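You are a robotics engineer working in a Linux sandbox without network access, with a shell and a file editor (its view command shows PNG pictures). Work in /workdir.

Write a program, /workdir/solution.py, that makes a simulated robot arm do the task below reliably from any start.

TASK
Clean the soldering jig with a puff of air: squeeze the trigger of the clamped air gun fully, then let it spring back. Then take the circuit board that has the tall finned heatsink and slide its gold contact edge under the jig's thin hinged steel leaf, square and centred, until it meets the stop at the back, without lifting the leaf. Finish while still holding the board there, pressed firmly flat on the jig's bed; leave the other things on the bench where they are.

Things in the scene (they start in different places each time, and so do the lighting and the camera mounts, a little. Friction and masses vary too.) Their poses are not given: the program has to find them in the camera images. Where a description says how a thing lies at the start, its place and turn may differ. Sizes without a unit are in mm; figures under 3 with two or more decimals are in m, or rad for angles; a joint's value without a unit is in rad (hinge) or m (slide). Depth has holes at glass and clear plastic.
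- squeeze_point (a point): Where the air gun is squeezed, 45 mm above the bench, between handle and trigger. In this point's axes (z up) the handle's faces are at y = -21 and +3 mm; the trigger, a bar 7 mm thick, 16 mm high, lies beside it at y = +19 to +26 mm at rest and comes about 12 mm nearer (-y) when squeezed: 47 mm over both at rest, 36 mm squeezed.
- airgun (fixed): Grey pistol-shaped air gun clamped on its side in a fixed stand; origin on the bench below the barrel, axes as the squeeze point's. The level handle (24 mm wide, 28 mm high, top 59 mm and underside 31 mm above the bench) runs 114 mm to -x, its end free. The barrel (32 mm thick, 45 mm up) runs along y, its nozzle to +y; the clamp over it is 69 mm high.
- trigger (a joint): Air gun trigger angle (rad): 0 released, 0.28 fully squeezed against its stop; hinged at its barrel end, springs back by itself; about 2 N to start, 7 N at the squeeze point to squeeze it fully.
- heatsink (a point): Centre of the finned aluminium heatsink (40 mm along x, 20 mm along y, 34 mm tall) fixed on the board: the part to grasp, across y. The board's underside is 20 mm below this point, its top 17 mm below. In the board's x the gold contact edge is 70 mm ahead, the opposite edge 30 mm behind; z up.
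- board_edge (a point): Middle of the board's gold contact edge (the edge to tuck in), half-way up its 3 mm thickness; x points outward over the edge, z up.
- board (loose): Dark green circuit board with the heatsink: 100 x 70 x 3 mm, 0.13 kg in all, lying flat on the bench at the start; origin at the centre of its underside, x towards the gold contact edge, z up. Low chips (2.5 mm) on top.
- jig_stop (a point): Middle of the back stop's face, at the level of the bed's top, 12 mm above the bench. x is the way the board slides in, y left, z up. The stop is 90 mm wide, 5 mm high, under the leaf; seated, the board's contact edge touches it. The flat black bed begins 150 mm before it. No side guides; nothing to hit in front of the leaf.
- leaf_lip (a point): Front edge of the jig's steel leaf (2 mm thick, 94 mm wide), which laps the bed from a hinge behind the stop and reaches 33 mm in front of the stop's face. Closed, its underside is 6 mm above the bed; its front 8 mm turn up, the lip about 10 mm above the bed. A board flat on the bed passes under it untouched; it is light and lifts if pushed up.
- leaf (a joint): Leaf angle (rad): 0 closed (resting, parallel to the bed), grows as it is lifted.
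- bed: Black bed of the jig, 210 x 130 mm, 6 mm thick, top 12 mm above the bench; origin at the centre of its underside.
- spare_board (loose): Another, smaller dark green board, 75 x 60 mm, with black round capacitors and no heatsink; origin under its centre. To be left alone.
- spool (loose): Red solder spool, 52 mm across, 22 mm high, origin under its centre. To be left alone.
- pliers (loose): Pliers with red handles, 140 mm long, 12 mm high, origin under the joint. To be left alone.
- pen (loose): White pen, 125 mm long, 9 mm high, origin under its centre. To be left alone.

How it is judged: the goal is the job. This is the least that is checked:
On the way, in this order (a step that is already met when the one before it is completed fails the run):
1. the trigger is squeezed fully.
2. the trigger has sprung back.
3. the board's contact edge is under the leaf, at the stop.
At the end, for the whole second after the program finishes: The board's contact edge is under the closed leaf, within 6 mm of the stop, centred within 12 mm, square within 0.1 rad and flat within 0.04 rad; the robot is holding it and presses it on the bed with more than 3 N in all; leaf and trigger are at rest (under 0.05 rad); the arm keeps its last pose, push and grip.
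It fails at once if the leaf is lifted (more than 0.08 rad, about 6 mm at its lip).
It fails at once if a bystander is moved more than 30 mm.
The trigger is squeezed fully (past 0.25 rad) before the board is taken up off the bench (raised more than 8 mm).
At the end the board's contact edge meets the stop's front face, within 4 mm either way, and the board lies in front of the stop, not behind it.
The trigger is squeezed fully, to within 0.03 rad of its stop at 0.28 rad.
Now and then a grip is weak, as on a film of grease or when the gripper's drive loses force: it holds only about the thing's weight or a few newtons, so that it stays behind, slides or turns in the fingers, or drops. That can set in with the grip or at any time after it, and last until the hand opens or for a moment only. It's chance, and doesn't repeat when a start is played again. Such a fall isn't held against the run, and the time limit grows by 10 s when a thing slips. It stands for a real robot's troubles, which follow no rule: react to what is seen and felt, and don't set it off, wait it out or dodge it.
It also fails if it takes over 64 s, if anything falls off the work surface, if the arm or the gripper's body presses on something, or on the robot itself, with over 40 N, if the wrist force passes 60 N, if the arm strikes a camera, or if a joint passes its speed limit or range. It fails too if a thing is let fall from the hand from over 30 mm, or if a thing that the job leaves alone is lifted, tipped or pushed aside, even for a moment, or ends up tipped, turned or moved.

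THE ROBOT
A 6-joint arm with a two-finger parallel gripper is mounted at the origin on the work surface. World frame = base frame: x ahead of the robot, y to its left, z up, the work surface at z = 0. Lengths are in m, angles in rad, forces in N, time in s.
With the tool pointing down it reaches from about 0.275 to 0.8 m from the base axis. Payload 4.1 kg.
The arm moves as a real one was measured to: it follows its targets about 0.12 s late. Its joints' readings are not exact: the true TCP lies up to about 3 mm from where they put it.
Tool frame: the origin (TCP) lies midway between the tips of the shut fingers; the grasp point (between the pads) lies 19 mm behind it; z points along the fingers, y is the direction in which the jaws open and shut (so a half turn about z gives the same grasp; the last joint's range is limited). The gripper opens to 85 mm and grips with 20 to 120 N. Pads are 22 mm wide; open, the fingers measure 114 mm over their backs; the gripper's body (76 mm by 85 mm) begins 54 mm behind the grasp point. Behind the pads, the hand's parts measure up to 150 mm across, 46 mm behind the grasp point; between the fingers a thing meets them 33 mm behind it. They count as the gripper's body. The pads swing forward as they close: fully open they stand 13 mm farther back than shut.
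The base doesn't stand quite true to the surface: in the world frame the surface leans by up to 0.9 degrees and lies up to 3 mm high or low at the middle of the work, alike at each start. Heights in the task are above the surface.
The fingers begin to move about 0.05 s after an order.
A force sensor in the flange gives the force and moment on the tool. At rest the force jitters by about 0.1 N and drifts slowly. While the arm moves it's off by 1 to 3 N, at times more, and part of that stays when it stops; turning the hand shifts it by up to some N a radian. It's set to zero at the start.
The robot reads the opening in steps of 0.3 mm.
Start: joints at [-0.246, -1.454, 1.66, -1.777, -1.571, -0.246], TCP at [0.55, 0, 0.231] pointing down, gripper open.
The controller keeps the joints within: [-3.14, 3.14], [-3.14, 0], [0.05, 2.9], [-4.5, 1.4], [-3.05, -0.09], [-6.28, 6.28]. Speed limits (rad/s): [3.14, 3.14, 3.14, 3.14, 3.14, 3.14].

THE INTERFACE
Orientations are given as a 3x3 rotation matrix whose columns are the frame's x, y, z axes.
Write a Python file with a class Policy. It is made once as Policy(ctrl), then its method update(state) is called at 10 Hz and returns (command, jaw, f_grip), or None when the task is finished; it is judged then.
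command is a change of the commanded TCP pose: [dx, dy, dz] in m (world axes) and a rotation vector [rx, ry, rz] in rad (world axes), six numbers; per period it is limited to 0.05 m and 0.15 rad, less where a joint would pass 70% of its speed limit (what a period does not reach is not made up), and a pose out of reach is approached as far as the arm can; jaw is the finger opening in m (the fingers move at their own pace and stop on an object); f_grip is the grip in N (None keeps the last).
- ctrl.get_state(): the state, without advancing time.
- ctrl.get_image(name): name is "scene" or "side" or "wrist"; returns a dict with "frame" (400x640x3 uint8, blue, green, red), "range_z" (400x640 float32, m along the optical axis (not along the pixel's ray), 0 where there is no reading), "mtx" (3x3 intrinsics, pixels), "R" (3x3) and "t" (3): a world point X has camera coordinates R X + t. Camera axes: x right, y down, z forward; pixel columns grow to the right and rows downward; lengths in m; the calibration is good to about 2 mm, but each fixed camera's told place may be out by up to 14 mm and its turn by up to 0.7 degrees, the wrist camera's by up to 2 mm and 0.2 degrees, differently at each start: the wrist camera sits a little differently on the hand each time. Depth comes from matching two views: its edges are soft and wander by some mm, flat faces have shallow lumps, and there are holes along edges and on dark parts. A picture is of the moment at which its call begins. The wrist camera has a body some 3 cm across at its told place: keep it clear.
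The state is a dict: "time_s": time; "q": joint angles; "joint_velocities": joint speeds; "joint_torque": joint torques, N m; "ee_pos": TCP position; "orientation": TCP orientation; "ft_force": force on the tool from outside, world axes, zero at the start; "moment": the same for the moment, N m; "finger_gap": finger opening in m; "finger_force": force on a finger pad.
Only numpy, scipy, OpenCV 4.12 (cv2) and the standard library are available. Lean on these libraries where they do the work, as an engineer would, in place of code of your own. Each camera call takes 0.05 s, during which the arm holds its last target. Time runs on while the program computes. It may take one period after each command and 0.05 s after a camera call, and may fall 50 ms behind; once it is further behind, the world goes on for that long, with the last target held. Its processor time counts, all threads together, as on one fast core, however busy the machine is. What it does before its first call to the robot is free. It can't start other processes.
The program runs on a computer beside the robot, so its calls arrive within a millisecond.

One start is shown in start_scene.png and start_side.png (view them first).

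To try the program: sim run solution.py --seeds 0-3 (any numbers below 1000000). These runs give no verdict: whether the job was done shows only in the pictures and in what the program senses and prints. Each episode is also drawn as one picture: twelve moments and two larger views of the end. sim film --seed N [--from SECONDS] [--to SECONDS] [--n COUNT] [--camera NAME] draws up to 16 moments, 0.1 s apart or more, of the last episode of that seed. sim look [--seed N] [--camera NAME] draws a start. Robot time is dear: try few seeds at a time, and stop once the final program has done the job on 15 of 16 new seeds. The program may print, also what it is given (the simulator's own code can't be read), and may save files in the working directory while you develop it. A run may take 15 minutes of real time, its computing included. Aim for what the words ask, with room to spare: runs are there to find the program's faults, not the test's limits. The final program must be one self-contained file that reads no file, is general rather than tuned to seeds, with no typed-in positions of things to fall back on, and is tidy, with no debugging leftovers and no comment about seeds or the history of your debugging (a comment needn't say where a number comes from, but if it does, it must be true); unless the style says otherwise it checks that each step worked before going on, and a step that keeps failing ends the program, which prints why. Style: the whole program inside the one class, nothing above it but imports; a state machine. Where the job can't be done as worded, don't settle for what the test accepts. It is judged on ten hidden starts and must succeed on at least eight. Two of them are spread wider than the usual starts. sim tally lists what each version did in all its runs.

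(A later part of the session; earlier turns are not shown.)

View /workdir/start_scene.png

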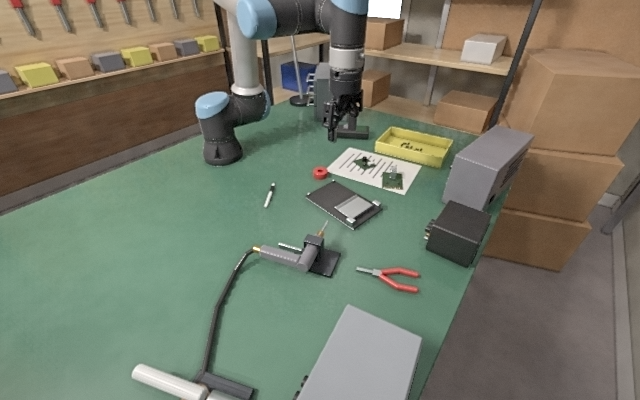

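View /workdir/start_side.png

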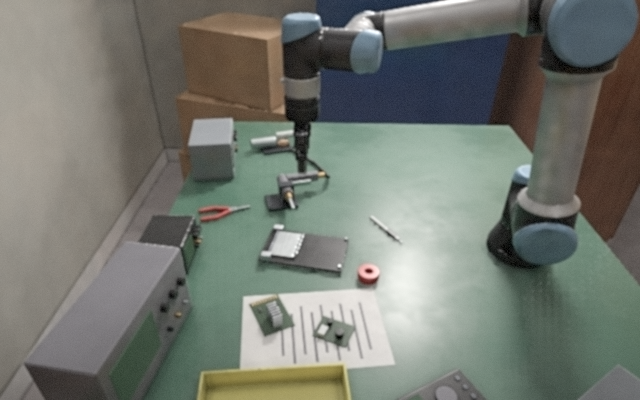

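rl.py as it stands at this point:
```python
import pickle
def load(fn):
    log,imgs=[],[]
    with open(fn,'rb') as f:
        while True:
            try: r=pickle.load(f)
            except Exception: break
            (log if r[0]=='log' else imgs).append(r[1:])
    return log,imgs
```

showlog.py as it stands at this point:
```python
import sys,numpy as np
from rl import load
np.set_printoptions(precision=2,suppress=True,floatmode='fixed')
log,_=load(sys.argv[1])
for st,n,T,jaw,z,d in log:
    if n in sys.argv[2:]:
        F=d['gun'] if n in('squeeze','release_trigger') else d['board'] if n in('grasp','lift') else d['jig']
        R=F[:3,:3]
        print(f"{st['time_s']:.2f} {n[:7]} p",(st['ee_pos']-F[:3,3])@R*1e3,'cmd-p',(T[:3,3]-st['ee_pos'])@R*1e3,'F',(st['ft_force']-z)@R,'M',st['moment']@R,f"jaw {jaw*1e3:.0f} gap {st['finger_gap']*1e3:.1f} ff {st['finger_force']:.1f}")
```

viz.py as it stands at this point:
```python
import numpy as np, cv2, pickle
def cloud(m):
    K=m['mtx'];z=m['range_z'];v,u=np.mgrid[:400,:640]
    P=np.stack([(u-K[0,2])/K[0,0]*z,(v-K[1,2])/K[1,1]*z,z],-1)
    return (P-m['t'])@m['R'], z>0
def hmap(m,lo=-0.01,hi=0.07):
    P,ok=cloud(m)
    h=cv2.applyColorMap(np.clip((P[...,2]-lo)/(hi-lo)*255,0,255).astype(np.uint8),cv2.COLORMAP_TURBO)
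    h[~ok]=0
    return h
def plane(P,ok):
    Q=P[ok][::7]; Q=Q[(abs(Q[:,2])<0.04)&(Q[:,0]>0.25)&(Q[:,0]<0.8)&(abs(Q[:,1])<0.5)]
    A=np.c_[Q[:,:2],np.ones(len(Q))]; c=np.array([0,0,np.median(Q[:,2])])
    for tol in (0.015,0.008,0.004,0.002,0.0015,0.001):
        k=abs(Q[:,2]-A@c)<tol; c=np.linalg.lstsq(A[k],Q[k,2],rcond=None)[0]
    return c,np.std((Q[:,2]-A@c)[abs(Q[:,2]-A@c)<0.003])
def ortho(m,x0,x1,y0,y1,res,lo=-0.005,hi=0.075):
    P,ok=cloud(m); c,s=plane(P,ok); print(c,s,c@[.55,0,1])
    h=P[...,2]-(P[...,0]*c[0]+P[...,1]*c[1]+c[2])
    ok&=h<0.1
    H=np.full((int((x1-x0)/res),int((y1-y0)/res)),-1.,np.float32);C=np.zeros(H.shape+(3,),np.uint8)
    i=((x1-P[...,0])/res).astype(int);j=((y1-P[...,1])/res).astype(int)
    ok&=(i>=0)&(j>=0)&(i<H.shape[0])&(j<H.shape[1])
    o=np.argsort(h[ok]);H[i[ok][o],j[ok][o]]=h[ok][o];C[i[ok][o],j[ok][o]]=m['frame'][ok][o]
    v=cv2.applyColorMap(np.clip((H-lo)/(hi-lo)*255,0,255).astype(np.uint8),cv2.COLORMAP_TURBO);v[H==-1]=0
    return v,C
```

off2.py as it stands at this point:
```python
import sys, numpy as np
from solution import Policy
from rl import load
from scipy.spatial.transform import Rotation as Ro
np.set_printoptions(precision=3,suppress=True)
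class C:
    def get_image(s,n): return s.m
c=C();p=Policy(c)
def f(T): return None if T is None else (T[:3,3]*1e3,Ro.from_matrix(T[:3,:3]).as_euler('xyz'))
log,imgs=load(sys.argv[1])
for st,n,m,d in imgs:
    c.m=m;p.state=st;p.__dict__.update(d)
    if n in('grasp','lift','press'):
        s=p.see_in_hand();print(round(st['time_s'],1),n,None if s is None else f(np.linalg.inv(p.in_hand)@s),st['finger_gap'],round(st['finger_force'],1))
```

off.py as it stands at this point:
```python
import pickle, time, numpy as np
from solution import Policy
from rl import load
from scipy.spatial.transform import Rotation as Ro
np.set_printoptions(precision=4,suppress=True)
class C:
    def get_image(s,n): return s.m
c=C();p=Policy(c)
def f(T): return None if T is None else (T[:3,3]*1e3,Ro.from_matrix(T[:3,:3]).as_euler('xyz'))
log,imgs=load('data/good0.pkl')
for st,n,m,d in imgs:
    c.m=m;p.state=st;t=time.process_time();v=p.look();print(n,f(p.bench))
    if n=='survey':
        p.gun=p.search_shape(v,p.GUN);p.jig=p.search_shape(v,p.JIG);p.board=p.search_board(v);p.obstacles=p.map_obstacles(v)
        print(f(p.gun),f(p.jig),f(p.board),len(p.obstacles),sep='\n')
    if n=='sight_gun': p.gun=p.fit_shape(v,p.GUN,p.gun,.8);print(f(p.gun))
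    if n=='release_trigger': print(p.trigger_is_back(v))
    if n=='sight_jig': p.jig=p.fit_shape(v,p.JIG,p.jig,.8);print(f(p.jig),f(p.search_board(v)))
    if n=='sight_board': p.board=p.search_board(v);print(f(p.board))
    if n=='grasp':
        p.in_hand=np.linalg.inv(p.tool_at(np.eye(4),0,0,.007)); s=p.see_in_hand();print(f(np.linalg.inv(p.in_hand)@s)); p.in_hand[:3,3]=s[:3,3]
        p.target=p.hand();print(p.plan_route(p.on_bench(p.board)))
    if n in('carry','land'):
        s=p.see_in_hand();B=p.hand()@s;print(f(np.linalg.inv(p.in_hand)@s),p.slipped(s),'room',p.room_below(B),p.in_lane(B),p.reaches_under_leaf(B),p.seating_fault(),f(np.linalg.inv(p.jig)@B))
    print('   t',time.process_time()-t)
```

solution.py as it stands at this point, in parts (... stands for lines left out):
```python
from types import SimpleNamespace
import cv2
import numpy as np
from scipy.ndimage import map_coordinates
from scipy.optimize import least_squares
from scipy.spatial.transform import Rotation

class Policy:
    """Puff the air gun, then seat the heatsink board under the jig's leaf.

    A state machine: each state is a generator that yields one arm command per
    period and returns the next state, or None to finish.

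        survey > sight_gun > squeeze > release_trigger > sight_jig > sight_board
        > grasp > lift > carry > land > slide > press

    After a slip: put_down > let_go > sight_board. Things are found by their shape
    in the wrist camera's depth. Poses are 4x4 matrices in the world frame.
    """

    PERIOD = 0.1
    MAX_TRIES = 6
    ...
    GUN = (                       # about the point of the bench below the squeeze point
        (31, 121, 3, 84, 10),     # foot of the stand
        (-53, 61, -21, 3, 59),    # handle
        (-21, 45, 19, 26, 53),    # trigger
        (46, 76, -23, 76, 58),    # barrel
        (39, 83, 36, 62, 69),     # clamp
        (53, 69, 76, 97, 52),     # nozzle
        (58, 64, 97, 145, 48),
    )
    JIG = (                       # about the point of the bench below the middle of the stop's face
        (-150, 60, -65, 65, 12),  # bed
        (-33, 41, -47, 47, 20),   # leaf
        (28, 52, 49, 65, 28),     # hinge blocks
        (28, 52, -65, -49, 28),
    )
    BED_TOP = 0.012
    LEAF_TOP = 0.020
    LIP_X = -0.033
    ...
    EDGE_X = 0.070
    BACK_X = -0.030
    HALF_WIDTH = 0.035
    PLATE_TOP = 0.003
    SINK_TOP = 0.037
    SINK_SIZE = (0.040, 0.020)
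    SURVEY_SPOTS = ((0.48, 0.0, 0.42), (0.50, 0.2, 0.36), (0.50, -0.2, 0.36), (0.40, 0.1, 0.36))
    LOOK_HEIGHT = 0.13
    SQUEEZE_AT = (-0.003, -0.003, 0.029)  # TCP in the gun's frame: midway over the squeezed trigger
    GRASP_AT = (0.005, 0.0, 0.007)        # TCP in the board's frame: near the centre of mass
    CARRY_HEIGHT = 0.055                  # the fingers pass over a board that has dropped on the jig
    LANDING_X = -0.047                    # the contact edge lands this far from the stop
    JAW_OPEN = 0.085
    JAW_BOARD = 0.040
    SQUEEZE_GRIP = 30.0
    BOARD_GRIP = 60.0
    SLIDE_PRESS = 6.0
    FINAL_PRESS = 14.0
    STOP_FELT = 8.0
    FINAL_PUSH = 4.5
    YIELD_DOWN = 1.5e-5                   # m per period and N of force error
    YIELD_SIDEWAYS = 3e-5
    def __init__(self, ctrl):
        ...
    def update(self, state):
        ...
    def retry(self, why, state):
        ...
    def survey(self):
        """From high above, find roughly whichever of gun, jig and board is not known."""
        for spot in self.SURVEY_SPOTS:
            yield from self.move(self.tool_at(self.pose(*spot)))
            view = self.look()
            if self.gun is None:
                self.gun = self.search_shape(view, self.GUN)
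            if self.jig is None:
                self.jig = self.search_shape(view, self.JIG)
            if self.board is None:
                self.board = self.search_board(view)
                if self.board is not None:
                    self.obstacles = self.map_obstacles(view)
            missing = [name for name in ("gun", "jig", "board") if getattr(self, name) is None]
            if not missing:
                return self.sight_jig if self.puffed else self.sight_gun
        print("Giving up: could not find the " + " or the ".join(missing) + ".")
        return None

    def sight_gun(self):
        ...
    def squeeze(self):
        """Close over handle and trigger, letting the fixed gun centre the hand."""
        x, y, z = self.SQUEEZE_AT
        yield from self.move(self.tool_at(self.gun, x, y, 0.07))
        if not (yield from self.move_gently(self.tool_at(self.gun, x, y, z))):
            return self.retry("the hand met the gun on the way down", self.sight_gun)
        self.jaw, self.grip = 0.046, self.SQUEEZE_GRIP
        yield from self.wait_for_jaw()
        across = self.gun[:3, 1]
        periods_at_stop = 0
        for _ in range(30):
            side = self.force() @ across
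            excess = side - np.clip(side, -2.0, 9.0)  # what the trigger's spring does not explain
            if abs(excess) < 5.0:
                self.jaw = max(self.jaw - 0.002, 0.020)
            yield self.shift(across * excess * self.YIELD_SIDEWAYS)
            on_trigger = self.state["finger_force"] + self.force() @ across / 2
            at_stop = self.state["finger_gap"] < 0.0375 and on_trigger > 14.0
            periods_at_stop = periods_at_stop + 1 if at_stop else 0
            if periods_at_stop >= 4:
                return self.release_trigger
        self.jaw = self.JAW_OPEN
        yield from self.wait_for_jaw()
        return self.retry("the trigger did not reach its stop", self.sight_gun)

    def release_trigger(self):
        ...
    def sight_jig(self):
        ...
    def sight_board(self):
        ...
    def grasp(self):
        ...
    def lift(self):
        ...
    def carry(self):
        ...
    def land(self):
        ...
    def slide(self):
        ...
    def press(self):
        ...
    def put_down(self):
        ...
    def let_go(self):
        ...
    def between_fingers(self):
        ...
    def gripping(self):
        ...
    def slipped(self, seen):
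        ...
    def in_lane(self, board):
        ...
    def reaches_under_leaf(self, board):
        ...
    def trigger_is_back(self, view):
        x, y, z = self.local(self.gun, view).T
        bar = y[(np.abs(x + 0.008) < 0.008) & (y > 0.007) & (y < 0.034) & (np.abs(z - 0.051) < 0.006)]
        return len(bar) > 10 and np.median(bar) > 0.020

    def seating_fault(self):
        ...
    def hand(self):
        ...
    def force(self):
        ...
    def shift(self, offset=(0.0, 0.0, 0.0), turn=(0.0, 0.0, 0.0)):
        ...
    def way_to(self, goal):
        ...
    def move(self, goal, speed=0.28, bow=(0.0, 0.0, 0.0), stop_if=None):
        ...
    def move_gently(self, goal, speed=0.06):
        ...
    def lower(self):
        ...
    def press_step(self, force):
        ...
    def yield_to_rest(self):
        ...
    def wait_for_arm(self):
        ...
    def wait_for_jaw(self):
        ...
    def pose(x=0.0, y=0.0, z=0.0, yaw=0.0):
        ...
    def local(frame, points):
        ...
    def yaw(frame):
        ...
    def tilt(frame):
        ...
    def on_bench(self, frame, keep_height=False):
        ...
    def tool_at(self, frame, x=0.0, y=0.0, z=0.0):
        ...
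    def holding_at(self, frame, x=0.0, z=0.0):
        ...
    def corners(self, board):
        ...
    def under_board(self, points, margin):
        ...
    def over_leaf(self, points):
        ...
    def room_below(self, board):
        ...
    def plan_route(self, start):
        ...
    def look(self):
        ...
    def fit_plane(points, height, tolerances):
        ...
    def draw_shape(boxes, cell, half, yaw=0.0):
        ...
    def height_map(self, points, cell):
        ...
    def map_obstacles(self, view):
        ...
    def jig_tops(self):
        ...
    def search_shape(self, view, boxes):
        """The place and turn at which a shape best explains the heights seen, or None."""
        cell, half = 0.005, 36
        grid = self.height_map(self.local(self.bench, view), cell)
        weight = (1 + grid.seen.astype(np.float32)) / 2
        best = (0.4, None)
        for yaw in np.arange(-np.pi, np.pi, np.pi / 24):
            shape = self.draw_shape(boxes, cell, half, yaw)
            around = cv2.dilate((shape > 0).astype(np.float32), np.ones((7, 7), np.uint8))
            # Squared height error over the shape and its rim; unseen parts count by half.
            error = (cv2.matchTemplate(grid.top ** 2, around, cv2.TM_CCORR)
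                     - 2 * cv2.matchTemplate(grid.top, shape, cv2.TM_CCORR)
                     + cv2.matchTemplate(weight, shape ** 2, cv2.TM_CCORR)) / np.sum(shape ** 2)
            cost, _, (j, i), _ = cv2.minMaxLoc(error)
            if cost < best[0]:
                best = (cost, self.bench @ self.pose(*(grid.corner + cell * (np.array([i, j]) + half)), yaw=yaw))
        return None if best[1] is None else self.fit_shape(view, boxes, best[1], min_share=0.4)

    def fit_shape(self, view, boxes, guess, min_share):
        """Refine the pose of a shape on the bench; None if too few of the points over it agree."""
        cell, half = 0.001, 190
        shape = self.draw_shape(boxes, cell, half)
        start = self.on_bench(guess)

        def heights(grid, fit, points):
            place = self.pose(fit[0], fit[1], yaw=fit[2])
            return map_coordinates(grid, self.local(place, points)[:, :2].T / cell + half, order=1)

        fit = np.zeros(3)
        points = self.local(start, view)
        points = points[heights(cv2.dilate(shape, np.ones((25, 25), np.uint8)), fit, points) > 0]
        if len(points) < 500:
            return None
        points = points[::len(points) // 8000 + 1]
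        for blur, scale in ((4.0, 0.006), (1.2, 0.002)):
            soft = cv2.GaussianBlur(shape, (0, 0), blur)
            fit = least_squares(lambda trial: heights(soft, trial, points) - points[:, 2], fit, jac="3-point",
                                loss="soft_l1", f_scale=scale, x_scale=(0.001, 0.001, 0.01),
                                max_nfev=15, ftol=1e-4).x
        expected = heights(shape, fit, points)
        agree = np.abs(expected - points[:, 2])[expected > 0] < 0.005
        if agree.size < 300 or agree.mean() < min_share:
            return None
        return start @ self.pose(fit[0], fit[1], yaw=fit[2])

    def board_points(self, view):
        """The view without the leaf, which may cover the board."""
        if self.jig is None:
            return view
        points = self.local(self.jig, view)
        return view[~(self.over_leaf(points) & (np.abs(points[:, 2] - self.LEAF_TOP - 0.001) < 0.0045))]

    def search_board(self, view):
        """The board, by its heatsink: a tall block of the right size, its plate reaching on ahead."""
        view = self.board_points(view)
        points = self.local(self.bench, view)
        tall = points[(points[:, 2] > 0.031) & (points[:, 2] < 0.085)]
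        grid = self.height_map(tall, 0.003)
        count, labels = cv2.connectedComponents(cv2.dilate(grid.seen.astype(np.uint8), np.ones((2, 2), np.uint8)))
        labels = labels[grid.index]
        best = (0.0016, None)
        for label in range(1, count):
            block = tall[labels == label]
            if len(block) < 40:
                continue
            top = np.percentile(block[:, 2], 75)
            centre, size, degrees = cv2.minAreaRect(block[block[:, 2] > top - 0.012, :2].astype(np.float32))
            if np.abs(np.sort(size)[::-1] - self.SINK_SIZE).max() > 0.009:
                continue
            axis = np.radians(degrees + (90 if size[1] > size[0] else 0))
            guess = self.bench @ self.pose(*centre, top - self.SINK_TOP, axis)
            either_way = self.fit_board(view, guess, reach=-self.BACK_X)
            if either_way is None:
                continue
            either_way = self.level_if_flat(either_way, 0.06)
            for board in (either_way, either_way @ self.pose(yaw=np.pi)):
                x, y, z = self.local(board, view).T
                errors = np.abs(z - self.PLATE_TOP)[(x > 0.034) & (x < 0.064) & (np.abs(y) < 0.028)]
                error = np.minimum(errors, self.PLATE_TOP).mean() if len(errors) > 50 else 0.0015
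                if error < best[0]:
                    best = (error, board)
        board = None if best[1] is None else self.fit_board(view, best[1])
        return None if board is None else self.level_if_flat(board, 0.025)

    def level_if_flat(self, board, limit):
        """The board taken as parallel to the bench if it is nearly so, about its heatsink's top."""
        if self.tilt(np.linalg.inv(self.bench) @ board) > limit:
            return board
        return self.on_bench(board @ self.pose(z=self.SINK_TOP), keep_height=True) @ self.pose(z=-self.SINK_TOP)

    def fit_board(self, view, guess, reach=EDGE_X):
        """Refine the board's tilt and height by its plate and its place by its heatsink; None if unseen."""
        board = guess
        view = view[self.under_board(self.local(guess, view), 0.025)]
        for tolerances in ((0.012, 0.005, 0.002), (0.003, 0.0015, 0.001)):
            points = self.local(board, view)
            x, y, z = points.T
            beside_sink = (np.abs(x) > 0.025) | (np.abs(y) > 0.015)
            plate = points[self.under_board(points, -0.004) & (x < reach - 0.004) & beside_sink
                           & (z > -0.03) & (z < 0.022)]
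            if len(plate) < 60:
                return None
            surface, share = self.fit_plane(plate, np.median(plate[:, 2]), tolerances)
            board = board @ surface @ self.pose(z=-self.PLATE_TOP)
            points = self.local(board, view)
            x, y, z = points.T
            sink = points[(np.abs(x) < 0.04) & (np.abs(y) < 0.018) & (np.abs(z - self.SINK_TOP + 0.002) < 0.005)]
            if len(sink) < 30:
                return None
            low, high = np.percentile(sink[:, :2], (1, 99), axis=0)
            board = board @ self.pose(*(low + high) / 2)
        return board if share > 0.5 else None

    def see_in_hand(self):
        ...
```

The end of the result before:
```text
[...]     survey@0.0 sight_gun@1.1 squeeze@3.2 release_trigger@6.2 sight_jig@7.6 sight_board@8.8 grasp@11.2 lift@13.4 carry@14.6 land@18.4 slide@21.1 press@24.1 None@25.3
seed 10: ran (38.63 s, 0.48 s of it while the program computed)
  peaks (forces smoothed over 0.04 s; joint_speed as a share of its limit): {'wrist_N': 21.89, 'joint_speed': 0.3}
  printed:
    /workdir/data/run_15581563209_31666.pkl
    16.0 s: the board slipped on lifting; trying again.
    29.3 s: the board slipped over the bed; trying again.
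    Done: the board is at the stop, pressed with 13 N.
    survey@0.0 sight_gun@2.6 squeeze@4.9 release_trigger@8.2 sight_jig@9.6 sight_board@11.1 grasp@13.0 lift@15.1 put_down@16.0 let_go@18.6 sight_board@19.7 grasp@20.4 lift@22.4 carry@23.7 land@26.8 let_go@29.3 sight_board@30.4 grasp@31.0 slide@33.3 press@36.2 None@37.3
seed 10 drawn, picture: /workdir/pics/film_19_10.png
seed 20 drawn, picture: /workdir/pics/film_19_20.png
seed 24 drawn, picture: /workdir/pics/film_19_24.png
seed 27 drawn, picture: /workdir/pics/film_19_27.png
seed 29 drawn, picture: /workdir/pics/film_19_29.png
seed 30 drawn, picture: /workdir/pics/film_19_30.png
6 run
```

```bash
cd /workdir; cat > off3.py <<'E'
import sys,glob,re, numpy as np, cv2
from rl import load
src=open('solution.py').read()
src=src.replace("        return None if best[1] is None else self.fit_shape(view, boxes","        print('   cost %.2f'%best[0],end='')\n        return None if best[1] is None else self.fit_shape(view, boxes")
src=src.replace("        if agree.size < 300","        print('  share %.2f'%agree.mean(),end='')\n        if agree.size < 300")
src=src.replace("                if error < best[0]:","                print('  err %.2f'%(error*1e3),end='')\n                if error < best[0]:")
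src=src.replace("        return board if share > 0.5","        print(' sh %.2f'%share,end='')\n        return board if share > 0.5")
src=src.replace("            if np.abs(np.sort(size)","            if 0.025<max(size)<0.06: print('  [%d %d n%d]'%(max(size)*1e3,min(size)*1e3,len(block)),end='')\n            if np.abs(np.sort(size)")
src=src.replace("        return len(bar) > 10","        print('  bar',len(bar),np.median(bar).round(4),end='')\n        return len(bar) > 10")
exec(src)
from scipy.spatial.transform import Rotation as Ro
np.set_printoptions(precision=2,suppress=True)
class C:
    def get_image(s,n): return s.m
def f(T): return None if T is None else (T[:3,3]*1e3,Ro.from_matrix(T[:3,:3]).as_euler('xyz').round(3).tolist())
for fn in sys.argv[1:] or sorted(glob.glob('data/run_*')):
    c=C();p=Policy(c);log,imgs=load(fn);print(fn)
    for st,n,m,d in imgs:
        c.m=m;p.state=st;p.__dict__.update(d)
        if n in('grasp','lift'): continue
        v=p.look();print(' ',n,end='')
        if n=='survey': p.search_shape(v,p.GUN);p.search_shape(v,p.JIG);b=p.search_board(v);print('',f(b),end='')
        if n=='sight_gun': print('',f(np.linalg.inv(p.gun)@p.fit_shape(v,p.GUN,p.gun,0)),end='')
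        if n=='sight_jig': p.fit_shape(v,p.JIG,p.jig,0)
        if n=='release_trigger': p.trigger_is_back(v)
        if n=='sight_board': print('',f(p.search_board(v)),end='')
        if n=='press': print('',f(np.linalg.inv(p.jig)@p.hand()@p.see_in_hand()@p.pose(.07)),end='')
        print()
    sq=[l for l in log if l[1]=='squeeze'];st=sq[-1][0]
    print('  squeeze gap %.1f ff %.1f maxF %.1f'%(st['finger_gap']*1e3,st['finger_force'],max(np.linalg.norm(l[0]['ft_force']-l[4]) for l in sq[-10:])))
E
python3 off3.py; python3 showlog.py data/run_15581563209_31666.pkl carry land put_down| cut -c1-170 | awk 'NR%3==0'
```

```text
data/run_15545700657_26767.pkl
  survey   cost 0.17  share 0.67   cost 0.07  share 0.98  [39 16 n152] sh 0.94  err 2.55  err 0.63 sh 0.89 (array([342.33, 311.01,   2.29]), [-0.008, 0.007, -1.568])
  sight_gun  share 0.98 (array([1.23, 2.73, 2.18]), [-0.001, -0.001, 0.003])
  release_trigger  bar 98 0.0217
  sight_jig  share 1.00
  sight_board  [38 17 n425] sh 1.00  err 2.86  err 0.51  [36 2 n214] sh 0.95 (array([338.18, 309.77,   3.18]), [-0.012, 0.008, -1.492])
  press sh 0.99 (array([ 0.39, -0.12, 12.61]), [0.001, -0.004, -0.0])
  squeeze gap 35.0 ff 28.9 maxF 9.6
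data/run_15545703476_26764.pkl
  survey   cost 0.22  share 0.69   cost 0.04  share 0.98  [38 17 n203] sh 0.95  err 2.12  err 0.66 sh 0.91 (array([548.82, 290.25,   4.83]), [-0.014, 0.006, -1.92])
  sight_gun  share 0.98 (array([ 4.13, -0.54,  2.48]), [-0.0, -0.003, -0.01])
  release_trigger  bar 110 0.0218
  sight_jig  share 1.00
  sight_board  [53 21 n273]  [39 17 n403] sh 1.00  err 2.42  err 0.50 sh 0.95 (array([546.85, 292.2 ,   4.45]), [-0.012, 0.006, -1.924])
  press sh 0.99 (array([ 1.13,  0.05, 11.81]), [-0.001, -0.001, -0.0])
  squeeze gap 35.0 ff 28.6 maxF 8.4
data/run_15545816571_26766.pkl
  survey   cost 0.13  share 0.86   cost 0.07  share 0.98  [40 15 n152] sh 0.88  err 2.65  err 0.63 sh 0.84 (array([559.4 , 211.43,   0.22]), [-0.014, 0.0, -2.447])
  sight_gun  share 0.97 (array([ 4.02, -0.22,  2.74]), [-0.001, -0.002, 0.006])
  release_trigger  bar 78 0.0218
  sight_jig  share 0.99
  sight_board  [41 6 n592]  [39 17 n399] sh 1.00  err 2.42  err 0.53  [34 10 n219]  [46 3 n527] sh 0.95 (array([556.58, 206.41,   0.85]), [-0.013, -0.002, -2.359])
  press sh 0.99 (array([-0.26, -0.32, 12.42]), [-0.001, 0.002, 0.0])
  squeeze gap 35.7 ff 27.5 maxF 14.0
data/run_15545945005_26765.pkl
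  survey   cost 0.16  share 0.70   cost 0.06  share 0.99  [53 7 n154]  [37 16 n122] sh 0.97  err 0.72  err 2.94 sh 0.85 (array([413.5 , 142.27,   4.9 ]), [0.006, -0.012, 1.839])
  sight_gun  share 0.98 (array([ 4.55, -0.4 ,  2.53]), [-0.001, -0.003, 0.011])
  release_trigger  bar 101 0.0217
  sight_jig  share 0.99
  sight_board  [39 17 n442] sh 1.00  err 0.47  err 2.96 sh 0.95 (array([414.86, 141.01,   4.33]), [0.009, -0.012, 1.739])
  press sh 0.99 (array([ 0.68,  0.28, 11.96]), [0.0, -0.003, 0.0])
  squeeze gap 34.7 ff 27.9 maxF 8.4
data/run_15579961138_31565.pkl
  survey   cost 0.15  share 0.77   cost 0.05  share 0.98  [44 5 n45]  [39 17 n209] sh 0.88  err 2.23  err 0.61 sh 0.87 (array([564.17, 253.31,   5.66]), [-0.006, 0.012, -1.449])
  sight_gun  share 0.97 (array([ 2.32, -1.16,  0.53]), [-0.001, -0.002, 0.011])
  release_trigger  bar 92 0.0217
  sight_jig  share 1.00
  sight_board  [47 21 n381]  [35 1 n81]  [39 16 n417] sh 1.00  err 2.40  err 0.48  [30 3 n275]  [52 4 n294] sh 0.95 (array([563.06, 255.46,   3.52]), [-0.007, 0.009, -1.393])
  press sh 0.99 (array([ 0.65, -0.2 , 11.62]), [0.001, -0.003, -0.0])
  squeeze gap 35.0 ff 27.6 maxF 7.9
data/run_15581563209_31666.pkl
  survey   cost 0.16  share 0.78   cost 0.06  share 0.98 None
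  survey   cost 0.40   cost 0.08  share 0.98  [34 7 n287]  [38 13 n78] sh 0.96  err 0.65  err 2.90 sh 0.87 (array([368.63, 259.95,   4.48]), [0.015, -0.001, 0.834])
  sight_gun  share 0.98 (array([ 2.39, -1.89,  2.12]), [-0.001, -0.001, 0.001])
  release_trigger  bar 91 0.0215
  sight_jig  share 0.99
  sight_board  [39 17 n404] sh 0.99  err 0.47  err 2.86 sh 0.95 (array([369.94, 256.86,   3.51]), [0.015, 0.001, 0.785])
  sight_board  [41 17 n376] sh 1.00  err 0.44  err 2.88 sh 0.95 (array([369.58, 257.91,   3.55]), [0.015, 0.001, 0.8])
  sight_board  [40 17 n709] sh 1.00  err 3.00  err 0.45 sh 0.95 (array([450.72,  -5.78,  13.36]), [0.01, 0.011, -0.178])
  press sh 0.99 (array([ 0.69,  0.05, 11.86]), [-0.001, -0.001, 0.0])
  squeeze gap 34.7 ff 27.5 maxF 13.7
16.23 put_dow p [-241.12  248.19   47.37] cmd-p [ 0.12  0.06 -0.17] F [ 0.48 -0.32 -0.68] M [ 0.02 -0.01  0.00] jaw 0 gap 19.8 ff 19.5
16.63 put_dow p [-241.03  248.22   38.56] cmd-p [  0.04  -0.01 -15.35] F [-0.61  0.37  1.24] M [ 0.01 -0.00  0.00] jaw 0 gap 19.8 ff 19.5
17.08 put_dow p [-241.08  248.14   15.22] cmd-p [ 0.09  0.04 -6.23] F [-0.41  0.32  0.53] M [ 0.01 -0.01 -0.01] jaw 0 gap 19.8 ff 19.5
17.48 put_dow p [-241.08  248.14    8.41] cmd-p [ 0.09  0.04 -0.66] F [-0.34 -0.01  0.27] M [ 0.02 -0.01  0.00] jaw 0 gap 19.8 ff 19.5
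17.78 put_dow p [-241.08  248.14    7.42] cmd-p [ 0.08  0.04 -0.56] F [-0.48  0.21  0.16] M [ 0.03 -0.01  0.00] jaw 0 gap 19.8 ff 19.5
18.08 put_dow p [-241.07  248.13    6.52] cmd-p [ 0.07  0.04 -0.57] F [-0.47  0.13  0.20] M [ 0.01 -0.01 -0.01] jaw 0 gap 19.8 ff 19.5
18.38 put_dow p [-241.07  248.14    5.62] cmd-p [ 0.08  0.04 -0.57] F [-0.52  0.22  0.44] M [ 0.00 -0.02  0.01] jaw 0 gap 19.8 ff 19.5
23.83 carry p [-241.48  249.15   60.31] cmd-p [ 4.27 -1.90  0.11] F [-0.47 -0.04 -0.62] M [0.03 0.02 0.00] jaw 0 gap 19.3 ff 60.1
24.13 carry p [-232.33  244.84   60.37] cmd-p [15.22 -7.85  0.16] F [-1.00  0.23  0.14] M [ 0.07  0.03 -0.01] jaw 0 gap 19.3 ff 60.0
24.43 carry p [-208.90  232.14   60.50] cmd-p [ 21.20 -13.92   0.21] F [-1.46 -0.16  0.48] M [ 0.02  0.00 -0.00] jaw 0 gap 19.3 ff 60.0
24.73 carry p [-178.52  210.90   60.71] cmd-p [ 21.60 -19.88   0.25] F [ 0.66 -0.09 -0.25] M [ 0.02 -0.02 -0.02] jaw 0 gap 19.3 ff 59.9
25.03 carry p [-148.83  181.36   60.94] cmd-p [ 17.61 -25.11   0.29] F [-0.63  0.32  0.71] M [ 0.01 -0.04  0.00] jaw 0 gap 19.3 ff 59.9
25.33 carry p [-125.55  144.78   61.22] cmd-p [ 11.17 -28.61   0.30] F [-0.84  0.43 -0.18] M [ 0.00 -0.04 -0.02] jaw 0 gap 19.3 ff 59.9
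25.63 carry p [-111.57  103.89   61.50] cmd-p [  4.50 -29.26   0.30] F [-0.39  1.36  0.12] M [-0.02 -0.04 -0.01] jaw 0 gap 19.3 ff 59.9
25.93 carry p [-106.65   63.04   61.79] cmd-p [ -0.44 -26.04   0.24] F [-0.15  0.64  0.40] M [ 0.04 -0.02 -0.00] jaw 0 gap 19.3 ff 59.9
26.23 carry p [-107.97   27.96   62.00] cmd-p [ -2.28 -18.28   0.19] F [-1.23  1.62 -0.21] M [-0.05 -0.03 -0.00] jaw 0 gap 18.8 ff 65.4
26.53 carry p [-111.05    5.17   62.16] cmd-p [-1.03 -5.93  0.09] F [-0.31  1.59  0.38] M [-0.08  0.00 -0.01] jaw 0 gap 18.8 ff 65.5
26.83 land p [-112.13   -0.67   62.18] cmd-p [ 0.05 -0.11 -7.92] F [0.00 0.00 0.00] M [-0.03 -0.01 -0.02] jaw 0 gap 18.8 ff 65.5
27.28 land p [-112.11   -0.78   45.68] cmd-p [  0.00  -0.04 -13.05] F [0.72 0.46 0.67] M [-0.03 -0.03 -0.02] jaw 0 gap 18.8 ff 65.5
27.73 land p [-112.22   -0.80   30.44] cmd-p [ 0.11 -0.01 -1.20] F [ 0.47 -0.44  0.19] M [-0.02  0.01 -0.01] jaw 0 gap 18.8 ff 65.5
28.08 land p [-112.19   -0.81   28.90] cmd-p [ 0.08 -0.01 -0.56] F [ 0.74 -0.23 -0.00] M [-0.03 -0.02  0.00] jaw 0 gap 18.8 ff 65.5
28.38 land p [-112.19   -0.82   28.00] cmd-p [ 0.08 -0.01 -0.56] F [ 0.33  0.08 -0.15] M [-0.03 -0.01 -0.01] jaw 0 gap 18.8 ff 65.5
28.68 land p [-112.19   -0.81   27.10] cmd-p [ 0.08 -0.01 -0.56] F [ 0.32 -0.20 -0.23] M [-0.03  0.01 -0.01] jaw 0 gap 18.8 ff 65.5
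28.98 land p [-112.19   -0.81   26.20] cmd-p [ 0.08 -0.01 -0.56] F [ 0.21 -0.32  0.03] M [-0.02 -0.02 -0.01] jaw 0 gap 18.8 ff 65.5
```

```bash
cd /workdir; cat > off4.py <<'E'
import numpy as np,cv2
from rl import load
from viz import *
from solution import Policy
class C:
    def get_image(s,n): return s.m
c=C();p=Policy(c);log,imgs=load('data/run_15581563209_31666.pkl')
rows=[]
for st,n,m,d in imgs[:2]:
    c.m=m;p.state=st;v=p.look()
    P,ok=cloud(m);k=np.argwhere((np.hypot(P[...,0]-.37,P[...,1]-.258)<.01)&ok)[0]
    q=(v@m['R'].T+m['t'])@m['mtx'].T;q=np.round(q[:,:2]/q[:,2:]).astype(int);M=np.zeros((400,640),bool);M[q[:,1],q[:,0]]=1
    H=hmap(m,-.005,.05);H2=H*M[...,None].astype(np.uint8)
    sl=np.s_[k[0]-35:k[0]+35,k[1]-45:k[1]+45]
    rows.append(cv2.resize(np.hstack([m['frame'][sl],H[sl],H2[sl]]),None,fx=5,fy=5,interpolation=0))
    b=p.local(p.bench,v);b=b[(np.hypot(b[:,0]-.37,b[:,1]-.258)<.04)&(b[:,2]>.02)];print(len(b),np.histogram(b[:,2]*1e3,np.arange(20,42,2)))
cv2.imwrite('m.png',np.vstack(rows))
E
python3 off4.py
```

View /workdir/m.png

```text
165 (array([38, 36, 51, 23, 15,  2,  0,  0,  0,  0]), array([20, 22, 24, 26, 28, 30, 32, 34, 36, 38, 40]))
197 (array([ 4, 13, 15, 19, 38, 65, 41,  2,  0,  0]), array([20, 22, 24, 26, 28, 30, 32, 34, 36, 38, 40]))
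```

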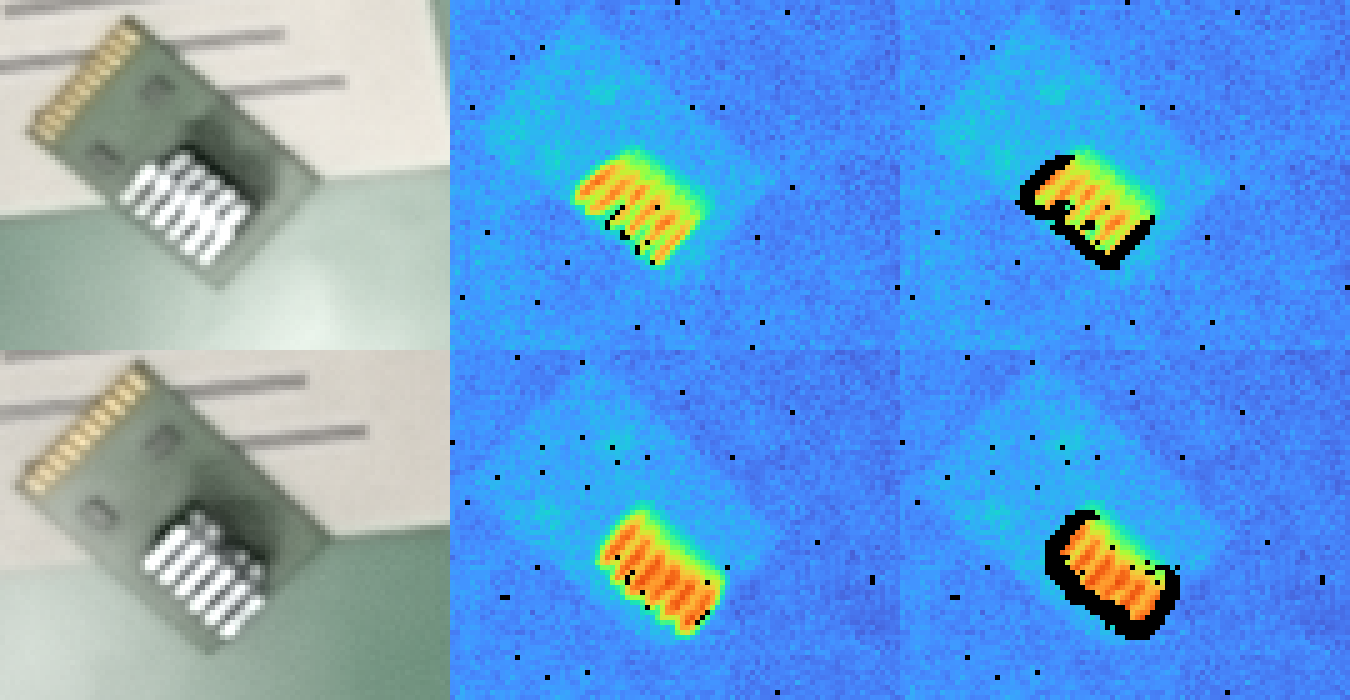

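```bash
cd /workdir; python3 - <<'E'
s=open('solution.py').read()
def rep(a,b,n=1):
    global s
    assert s.count(a)==n,a
    s=s.replace(a,b)
a=s.index("    def search_board(self"); b=s.index("            either_way = self.fit_board(")
s=s[:a]+'''    def heatsink_candidates(self, view):
        """Board poses, either way round, below each tall block of the heatsink's size."""
        points = self.local(self.bench, view)
        # The first floor clears the jig; the second is for fins that blur low when seen along their slots.
        for floor in (0.031, 0.022):
            tall = points[(points[:, 2] > floor) & (points[:, 2] < 0.085)]
            grid = self.height_map(tall, 0.003)
            count, labels = cv2.connectedComponents(cv2.dilate(grid.seen.astype(np.uint8), np.ones((2, 2), np.uint8)))
            labels = labels[grid.index]
            for label in range(1, count):
                block = tall[labels == label]
                if len(block) < 40:
                    continue
                top = np.percentile(block[:, 2], 75)
                centre, size, degrees = cv2.minAreaRect(block[block[:, 2] > top - 0.012, :2].astype(np.float32))
                if np.abs(np.sort(size)[::-1] - self.SINK_SIZE).max() < 0.010:
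                    axis = np.radians(degrees + (90 if size[1] > size[0] else 0))
                    yield self.bench @ self.pose(*centre, top - self.SINK_TOP, axis)

    def search_board(self, view):
        """The board: a heatsink with a plate at its foot that reaches on towards the contact edge."""
        view = self.board_points(view)
        best = (0.0016, None)
        for guess in self.heatsink_candidates(view):
'''+s[b:]
rep("(np.abs(z - self.SINK_TOP + 0.002) < 0.005)]","(z > 0.023) & (z < self.SINK_TOP + 0.004)]")
open('solution.py','w').write(s)
E
sed -i '/np.abs(np.sort(size)/d' off3.py; python3 off3.py | grep -E "survey|sight_board|press"; python3 off2.py data/run_15581563209_31666.pkl;  python3 off.py | grep -A1 -E "^(grasp|carry|land)"
```

```text
  survey   cost 0.17  share 0.67   cost 0.07  share 0.98 sh 0.94  err 2.55  err 0.64 sh 0.95  err 2.56  err 0.65 sh 0.89 (array([342.62, 310.93,   2.26]), [-0.008, 0.007, -1.568])
  sight_board sh 1.00  err 2.86  err 0.51 sh 0.99  err 0.27  err 0.41 sh 1.00  err 2.86  err 0.51 sh 1.00 (array([332.59, 157.86,  -0.82]), [-0.007, -0.012, 3.14])
  press sh 0.99 (array([ 0.48, -0.09, 12.61]), [0.001, -0.004, -0.0])
  survey   cost 0.22  share 0.69   cost 0.04  share 0.98 sh 0.95  err 2.12  err 0.66 sh 0.80  err 0.48  err 0.53 sh 0.95  err 2.12  err 0.66 sh 0.32 sh 0.88 (array([377.47,  97.21,   1.68]), [0.015, -0.001, 0.922])
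  sight_board sh 1.00  err 2.42  err 0.50 sh 1.00  err 2.42  err 0.49 sh 0.95 (array([546.63, 291.95,   4.45]), [-0.012, 0.006, -1.922])
  press sh 0.99 (array([ 1.16,  0.13, 11.81]), [-0.001, -0.001, -0.0])
  survey   cost 0.13  share 0.86   cost 0.07  share 0.98 sh 0.88  err 2.65  err 0.63 sh 0.87  err 2.68  err 0.63 sh 0.20 sh 0.83 (array([559.42, 211.57,   0.24]), [-0.014, -0.0, -2.477])
  sight_board sh 1.00  err 2.42  err 0.53 sh 1.00  err 2.42  err 0.53 sh 0.95 (array([556.54, 206.45,   0.85]), [-0.013, -0.002, -2.359])
  press sh 0.99 (array([-0.17, -0.32, 12.41]), [-0.001, 0.002, 0.0])
  survey   cost 0.16  share 0.70   cost 0.06  share 0.99 sh 0.97  err 0.72  err 2.94 sh 0.97  err 0.71  err 2.94 sh 0.85 (array([413.66, 142.41,   4.9 ]), [0.006, -0.012, 1.81])
  sight_board sh 1.00  err 0.46  err 2.96 sh 1.00  err 0.46  err 2.96 sh 0.95 (array([414.91, 141.15,   4.33]), [0.009, -0.011, 1.724])
  press sh 0.99 (array([ 0.7 ,  0.28, 11.96]), [0.0, -0.003, 0.0])
  survey   cost 0.15  share 0.77   cost 0.05  share 0.98 sh 0.88  err 2.23  err 0.61 sh 0.24 sh 0.88  err 2.23  err 0.61 sh 0.87 (array([564.18, 253.27,   5.66]), [-0.006, 0.012, -1.449])
  sight_board sh 1.00  err 2.40  err 0.48 sh 1.00  err 2.40  err 0.48 sh 0.95 (array([563.05, 255.34,   3.52]), [-0.007, 0.009, -1.393])
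  press sh 0.99 (array([ 0.69, -0.18, 11.62]), [0.001, -0.003, -0.0])
  survey   cost 0.16  share 0.78   cost 0.06  share 0.98 sh 0.92  err 0.57  err 2.77 sh 0.33 sh 0.90 (array([370.22, 262.03,   4.99]), [0.014, -0.001, 0.822])
  survey   cost 0.40   cost 0.08  share 0.98 sh 0.96  err 0.65  err 2.91 sh 0.97  err 0.65  err 2.89 sh 0.87 (array([369.2 , 259.23,   4.46]), [0.015, -0.0, 0.809])
  sight_board sh 1.00  err 0.47  err 2.86 sh 0.99  err 0.47  err 2.86 sh 0.95 (array([370.15, 256.81,   3.5 ]), [0.015, 0.001, 0.76])
  sight_board sh 1.00  err 0.44  err 2.88 sh 1.00  err 0.43  err 2.88 sh 0.95 (array([369.65, 257.74,   3.55]), [0.015, 0.001, 0.762])
  sight_board sh 1.00  err 3.00  err 0.44 sh 1.00  err 3.00  err 0.44 sh 0.95 (array([450.82,  -5.85,  13.36]), [0.01, 0.011, -0.178])
  press sh 0.99 (array([ 0.85,  0.02, 11.86]), [-0.001, -0.0, 0.0])
15.1 grasp (array([ 0.98 ,  0.794, -0.255]), array([ 0.001, -0.   , -0.   ])) 0.019275 60.8
22.4 grasp (array([ 0.312,  0.81 , -0.255]), array([0.001, 0.001, 0.   ])) 0.019275 60.6
23.7 lift (array([ 0.108,  0.068, -0.021]), array([ 0., -0., -0.])) 0.019275 60.1
33.1 grasp (array([ 0.476,  0.493, -0.271]), array([-0.   , -0.002, -0.   ])) 0.019275 60.4
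33.1 grasp (array([0.106, 0.138, 0.048]), array([-0.001, -0.   ,  0.   ])) 0.019275 60.4
37.3 press (array([0.12 , 0.162, 0.089]), array([-0.   ,  0.001,  0.   ])) 0.019275 61.6
grasp (array([0.    , 0.    , 7.8178]), array([0.008 , 0.0103, 0.    ]))
(array([ 0.3143, -1.0863, -0.4167]), array([ 0.002 , -0.0025, -0.    ]))
--
carry (array([0.    , 0.    , 7.2855]), array([0.008 , 0.0096, 0.    ]))
(array([-0.2645,  0.1484,  0.0159]), array([ 0.0026, -0.0013, -0.    ])) False room 0.03744345626107904 False False the board is not seated at the stop (array([ -9.7534, 241.6274,  36.8795]), array([ 0.0043, -0.0047, -1.3564]))
--
carry (array([0.    , 0.    , 6.3403]), array([0.0132, 0.0094, 0.0001]))
(array([-0.0198,  0.014 ,  0.0797]), array([ 0.0025, -0.0013, -0.    ])) False room 0.024893779205435076 False False the board is not seated at the stop (array([-114.8349,   -0.8914,   37.8252]), array([ 0.003 , -0.0008, -0.0003]))
--
land (array([0.    , 0.    , 6.6196]), array([0.014 , 0.0103, 0.0001]))
(array([ 0.058 , -0.0127,  0.0965]), array([ 0.0006, -0.0009, -0.    ])) False room -0.0012274062048153076 True False the board is not seated at the stop (array([-114.3618,   -0.9235,   11.622 ]), array([ 0.0011, -0.0017, -0.    ]))
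--
land (array([0.    , 0.    , 7.2309]), array([0.014 , 0.0108, 0.0001]))
(array([-0.2221, -0.1236,  0.1513]), array([-0.0013, -0.0016,  0.    ])) False room -0.010498000927597952 True True None (array([-69.2152,  -0.8838,  11.9635]), array([-0.0008,  0.0005,  0.0002]))
```

```bash
cd /workdir; python3 - <<'E'
s=open('solution.py').read()
def rep(a,b,n=1):
    global s
    assert s.count(a)==n,a
    s=s.replace(a,b)
a=s.index("    def heatsink_candidates(self"); b=s.index("    def level_if_flat(")
s=s[:a]+'''    def heatsink_candidates(self, view, floor):
        """A board pose, either way round, below each block of the heatsink's size that tops `floor`."""
        points = self.local(self.bench, view)
        tall = points[(points[:, 2] > floor) & (points[:, 2] < 0.085)]
        grid = self.height_map(tall, 0.003)
        count, labels = cv2.connectedComponents(cv2.dilate(grid.seen.astype(np.uint8), np.ones((2, 2), np.uint8)))
        labels = labels[grid.index]
        for label in range(1, count):
            block = tall[labels == label]
            if len(block) < 40:
                continue
            top = np.percentile(block[:, 2], 75)
            centre, size, degrees = cv2.minAreaRect(block[block[:, 2] > top - 0.012, :2].astype(np.float32))
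            if np.abs(np.sort(size)[::-1] - self.SINK_SIZE).max() < 0.010:
                axis = np.radians(degrees + (90 if size[1] > size[0] else 0))
                yield self.bench @ self.pose(*centre, top - self.SINK_TOP, axis)

    def search_board(self, view, floor=0.031):
        """The board: a heatsink on a plate that reaches far out on one side only; None if there is none."""
        view = self.board_points(view)
        best = (0.0004, None)
        for guess in self.heatsink_candidates(view, floor):
            board = self.fit_board(view, guess, reach=-self.BACK_X)
            if board is None:
                continue
            board = self.level_if_flat(board, 0.06)
            ways = board, board @ self.pose(yaw=np.pi)
            errors = [self.plate_error(view, way) for way in ways]
            if min(errors) < 0.0016 and np.ptp(errors) > best[0]:
                best = (np.ptp(errors), ways[np.argmin(errors)])
        board = None if best[1] is None else self.fit_board(view, best[1])
        return None if board is None else self.level_if_flat(board, 0.025)

    def plate_error(self, view, board):
        """How far the surface ahead of the heatsink is off the plate's top: 0 to 3 mm, half that if unseen."""
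        x, y, z = self.local(board, view).T
        errors = np.abs(z - self.PLATE_TOP)[(x > 0.034) & (x < 0.064) & (np.abs(y) < 0.028)]
        return np.minimum(errors, self.PLATE_TOP).mean() if len(errors) > 50 else self.PLATE_TOP / 2

'''+s[b:]
rep("""                self.board = self.search_board(view)
                if self.board is not None:
""","""                self.board = self.search_board(view)
                if self.board is None:  # seen along their slots, the fins look lower than they are
                    self.board = self.search_board(view, floor=0.0245)
                if self.board is not None:
""")
open('solution.py','w').write(s)
t=open('off3.py').read()
t=t.replace('''"                if error < best[0]:","                print('  err %.2f'%(error*1e3),end='')\\n                if error < best[0]:"''','''"            if min(errors) <","            print('  err',np.array(errors)*1e3,end='')\\n            if min(errors) <"''')
t=t.replace("b=p.search_board(v);","b=p.search_board(v);print(' | low',end='');b2=p.search_board(v,.0245);print('',None if b2 is None else f(b2)[0],end='');")
open('off3.py','w').write(t)
E
python3 off3.py | grep -E "survey|sight_board"
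```

```text
  survey   cost 0.17  share 0.67   cost 0.07  share 0.98 sh 0.94  err [2.55 0.64] sh 0.89 | low sh 0.95  err [2.56 0.65] sh 0.89 [342.57 310.87   2.29] (array([342.62, 310.93,   2.26]), [-0.008, 0.007, -1.568])
  sight_board sh 1.00  err [2.86 0.51] sh 0.95 (array([338.17, 309.75,   3.18]), [-0.012, 0.008, -1.492])
  survey   cost 0.22  share 0.69   cost 0.04  share 0.98 sh 0.95  err [2.12 0.66] sh 0.91 | low sh 0.95  err [2.12 0.66] sh 0.91 [548.82 290.23   4.83] (array([548.82, 290.23,   4.83]), [-0.014, 0.006, -1.92])
  sight_board sh 1.00  err [2.42 0.5 ] sh 0.95 (array([546.63, 291.95,   4.45]), [-0.012, 0.006, -1.924])
  survey   cost 0.13  share 0.86   cost 0.07  share 0.98 sh 0.88  err [2.65 0.63] sh 0.84 | low sh 0.87  err [2.68 0.63] sh 0.83 [559.42 211.57   0.24] (array([559.54, 211.36,   0.22]), [-0.014, 0.0, -2.447])
  sight_board sh 1.00  err [2.42 0.53] sh 0.95 (array([556.54, 206.45,   0.85]), [-0.013, -0.002, -2.359])
  survey   cost 0.16  share 0.70   cost 0.06  share 0.99 sh 0.97  err [0.72 2.94] sh 0.85 | low sh 0.97  err [0.71 2.94] sh 0.85 [413.66 142.41   4.9 ] (array([413.66, 142.28,   4.9 ]), [0.006, -0.012, 1.839])
  sight_board sh 1.00  err [0.46 2.96] sh 0.95 (array([414.81, 141.17,   4.33]), [0.009, -0.012, 1.739])
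  survey   cost 0.15  share 0.77   cost 0.05  share 0.98 sh 0.88  err [2.23 0.61] sh 0.87 | low sh 0.88  err [2.23 0.61] sh 0.87 [564.18 253.27   5.66] (array([564.18, 253.27,   5.66]), [-0.006, 0.012, -1.449])
  sight_board sh 1.00  err [2.4  0.48] sh 0.95 (array([563.05, 255.34,   3.52]), [-0.007, 0.009, -1.393])
  survey   cost 0.16  share 0.78   cost 0.06  share 0.98 | low sh 0.92  err [0.56 2.78] sh 0.90 [370.14 262.11   5.  ] None
  survey   cost 0.40   cost 0.08  share 0.98 sh 0.96  err [0.65 2.91] sh 0.87 | low sh 0.96  err [0.65 2.91] sh 0.87 [369.15 259.2    4.46] (array([369.13, 259.23,   4.46]), [0.015, -0.001, 0.834])
  sight_board sh 1.00  err [0.47 2.86] sh 0.95 (array([370.06, 256.83,   3.5 ]), [0.015, 0.001, 0.785])
  sight_board sh 1.00  err [0.44 2.88] sh 0.95 (array([369.62, 257.94,   3.55]), [0.015, 0.001, 0.8])
  sight_board sh 1.00  err [3.   0.44] sh 0.95 (array([450.82,  -5.85,  13.36]), [0.01, 0.011, -0.178])
```

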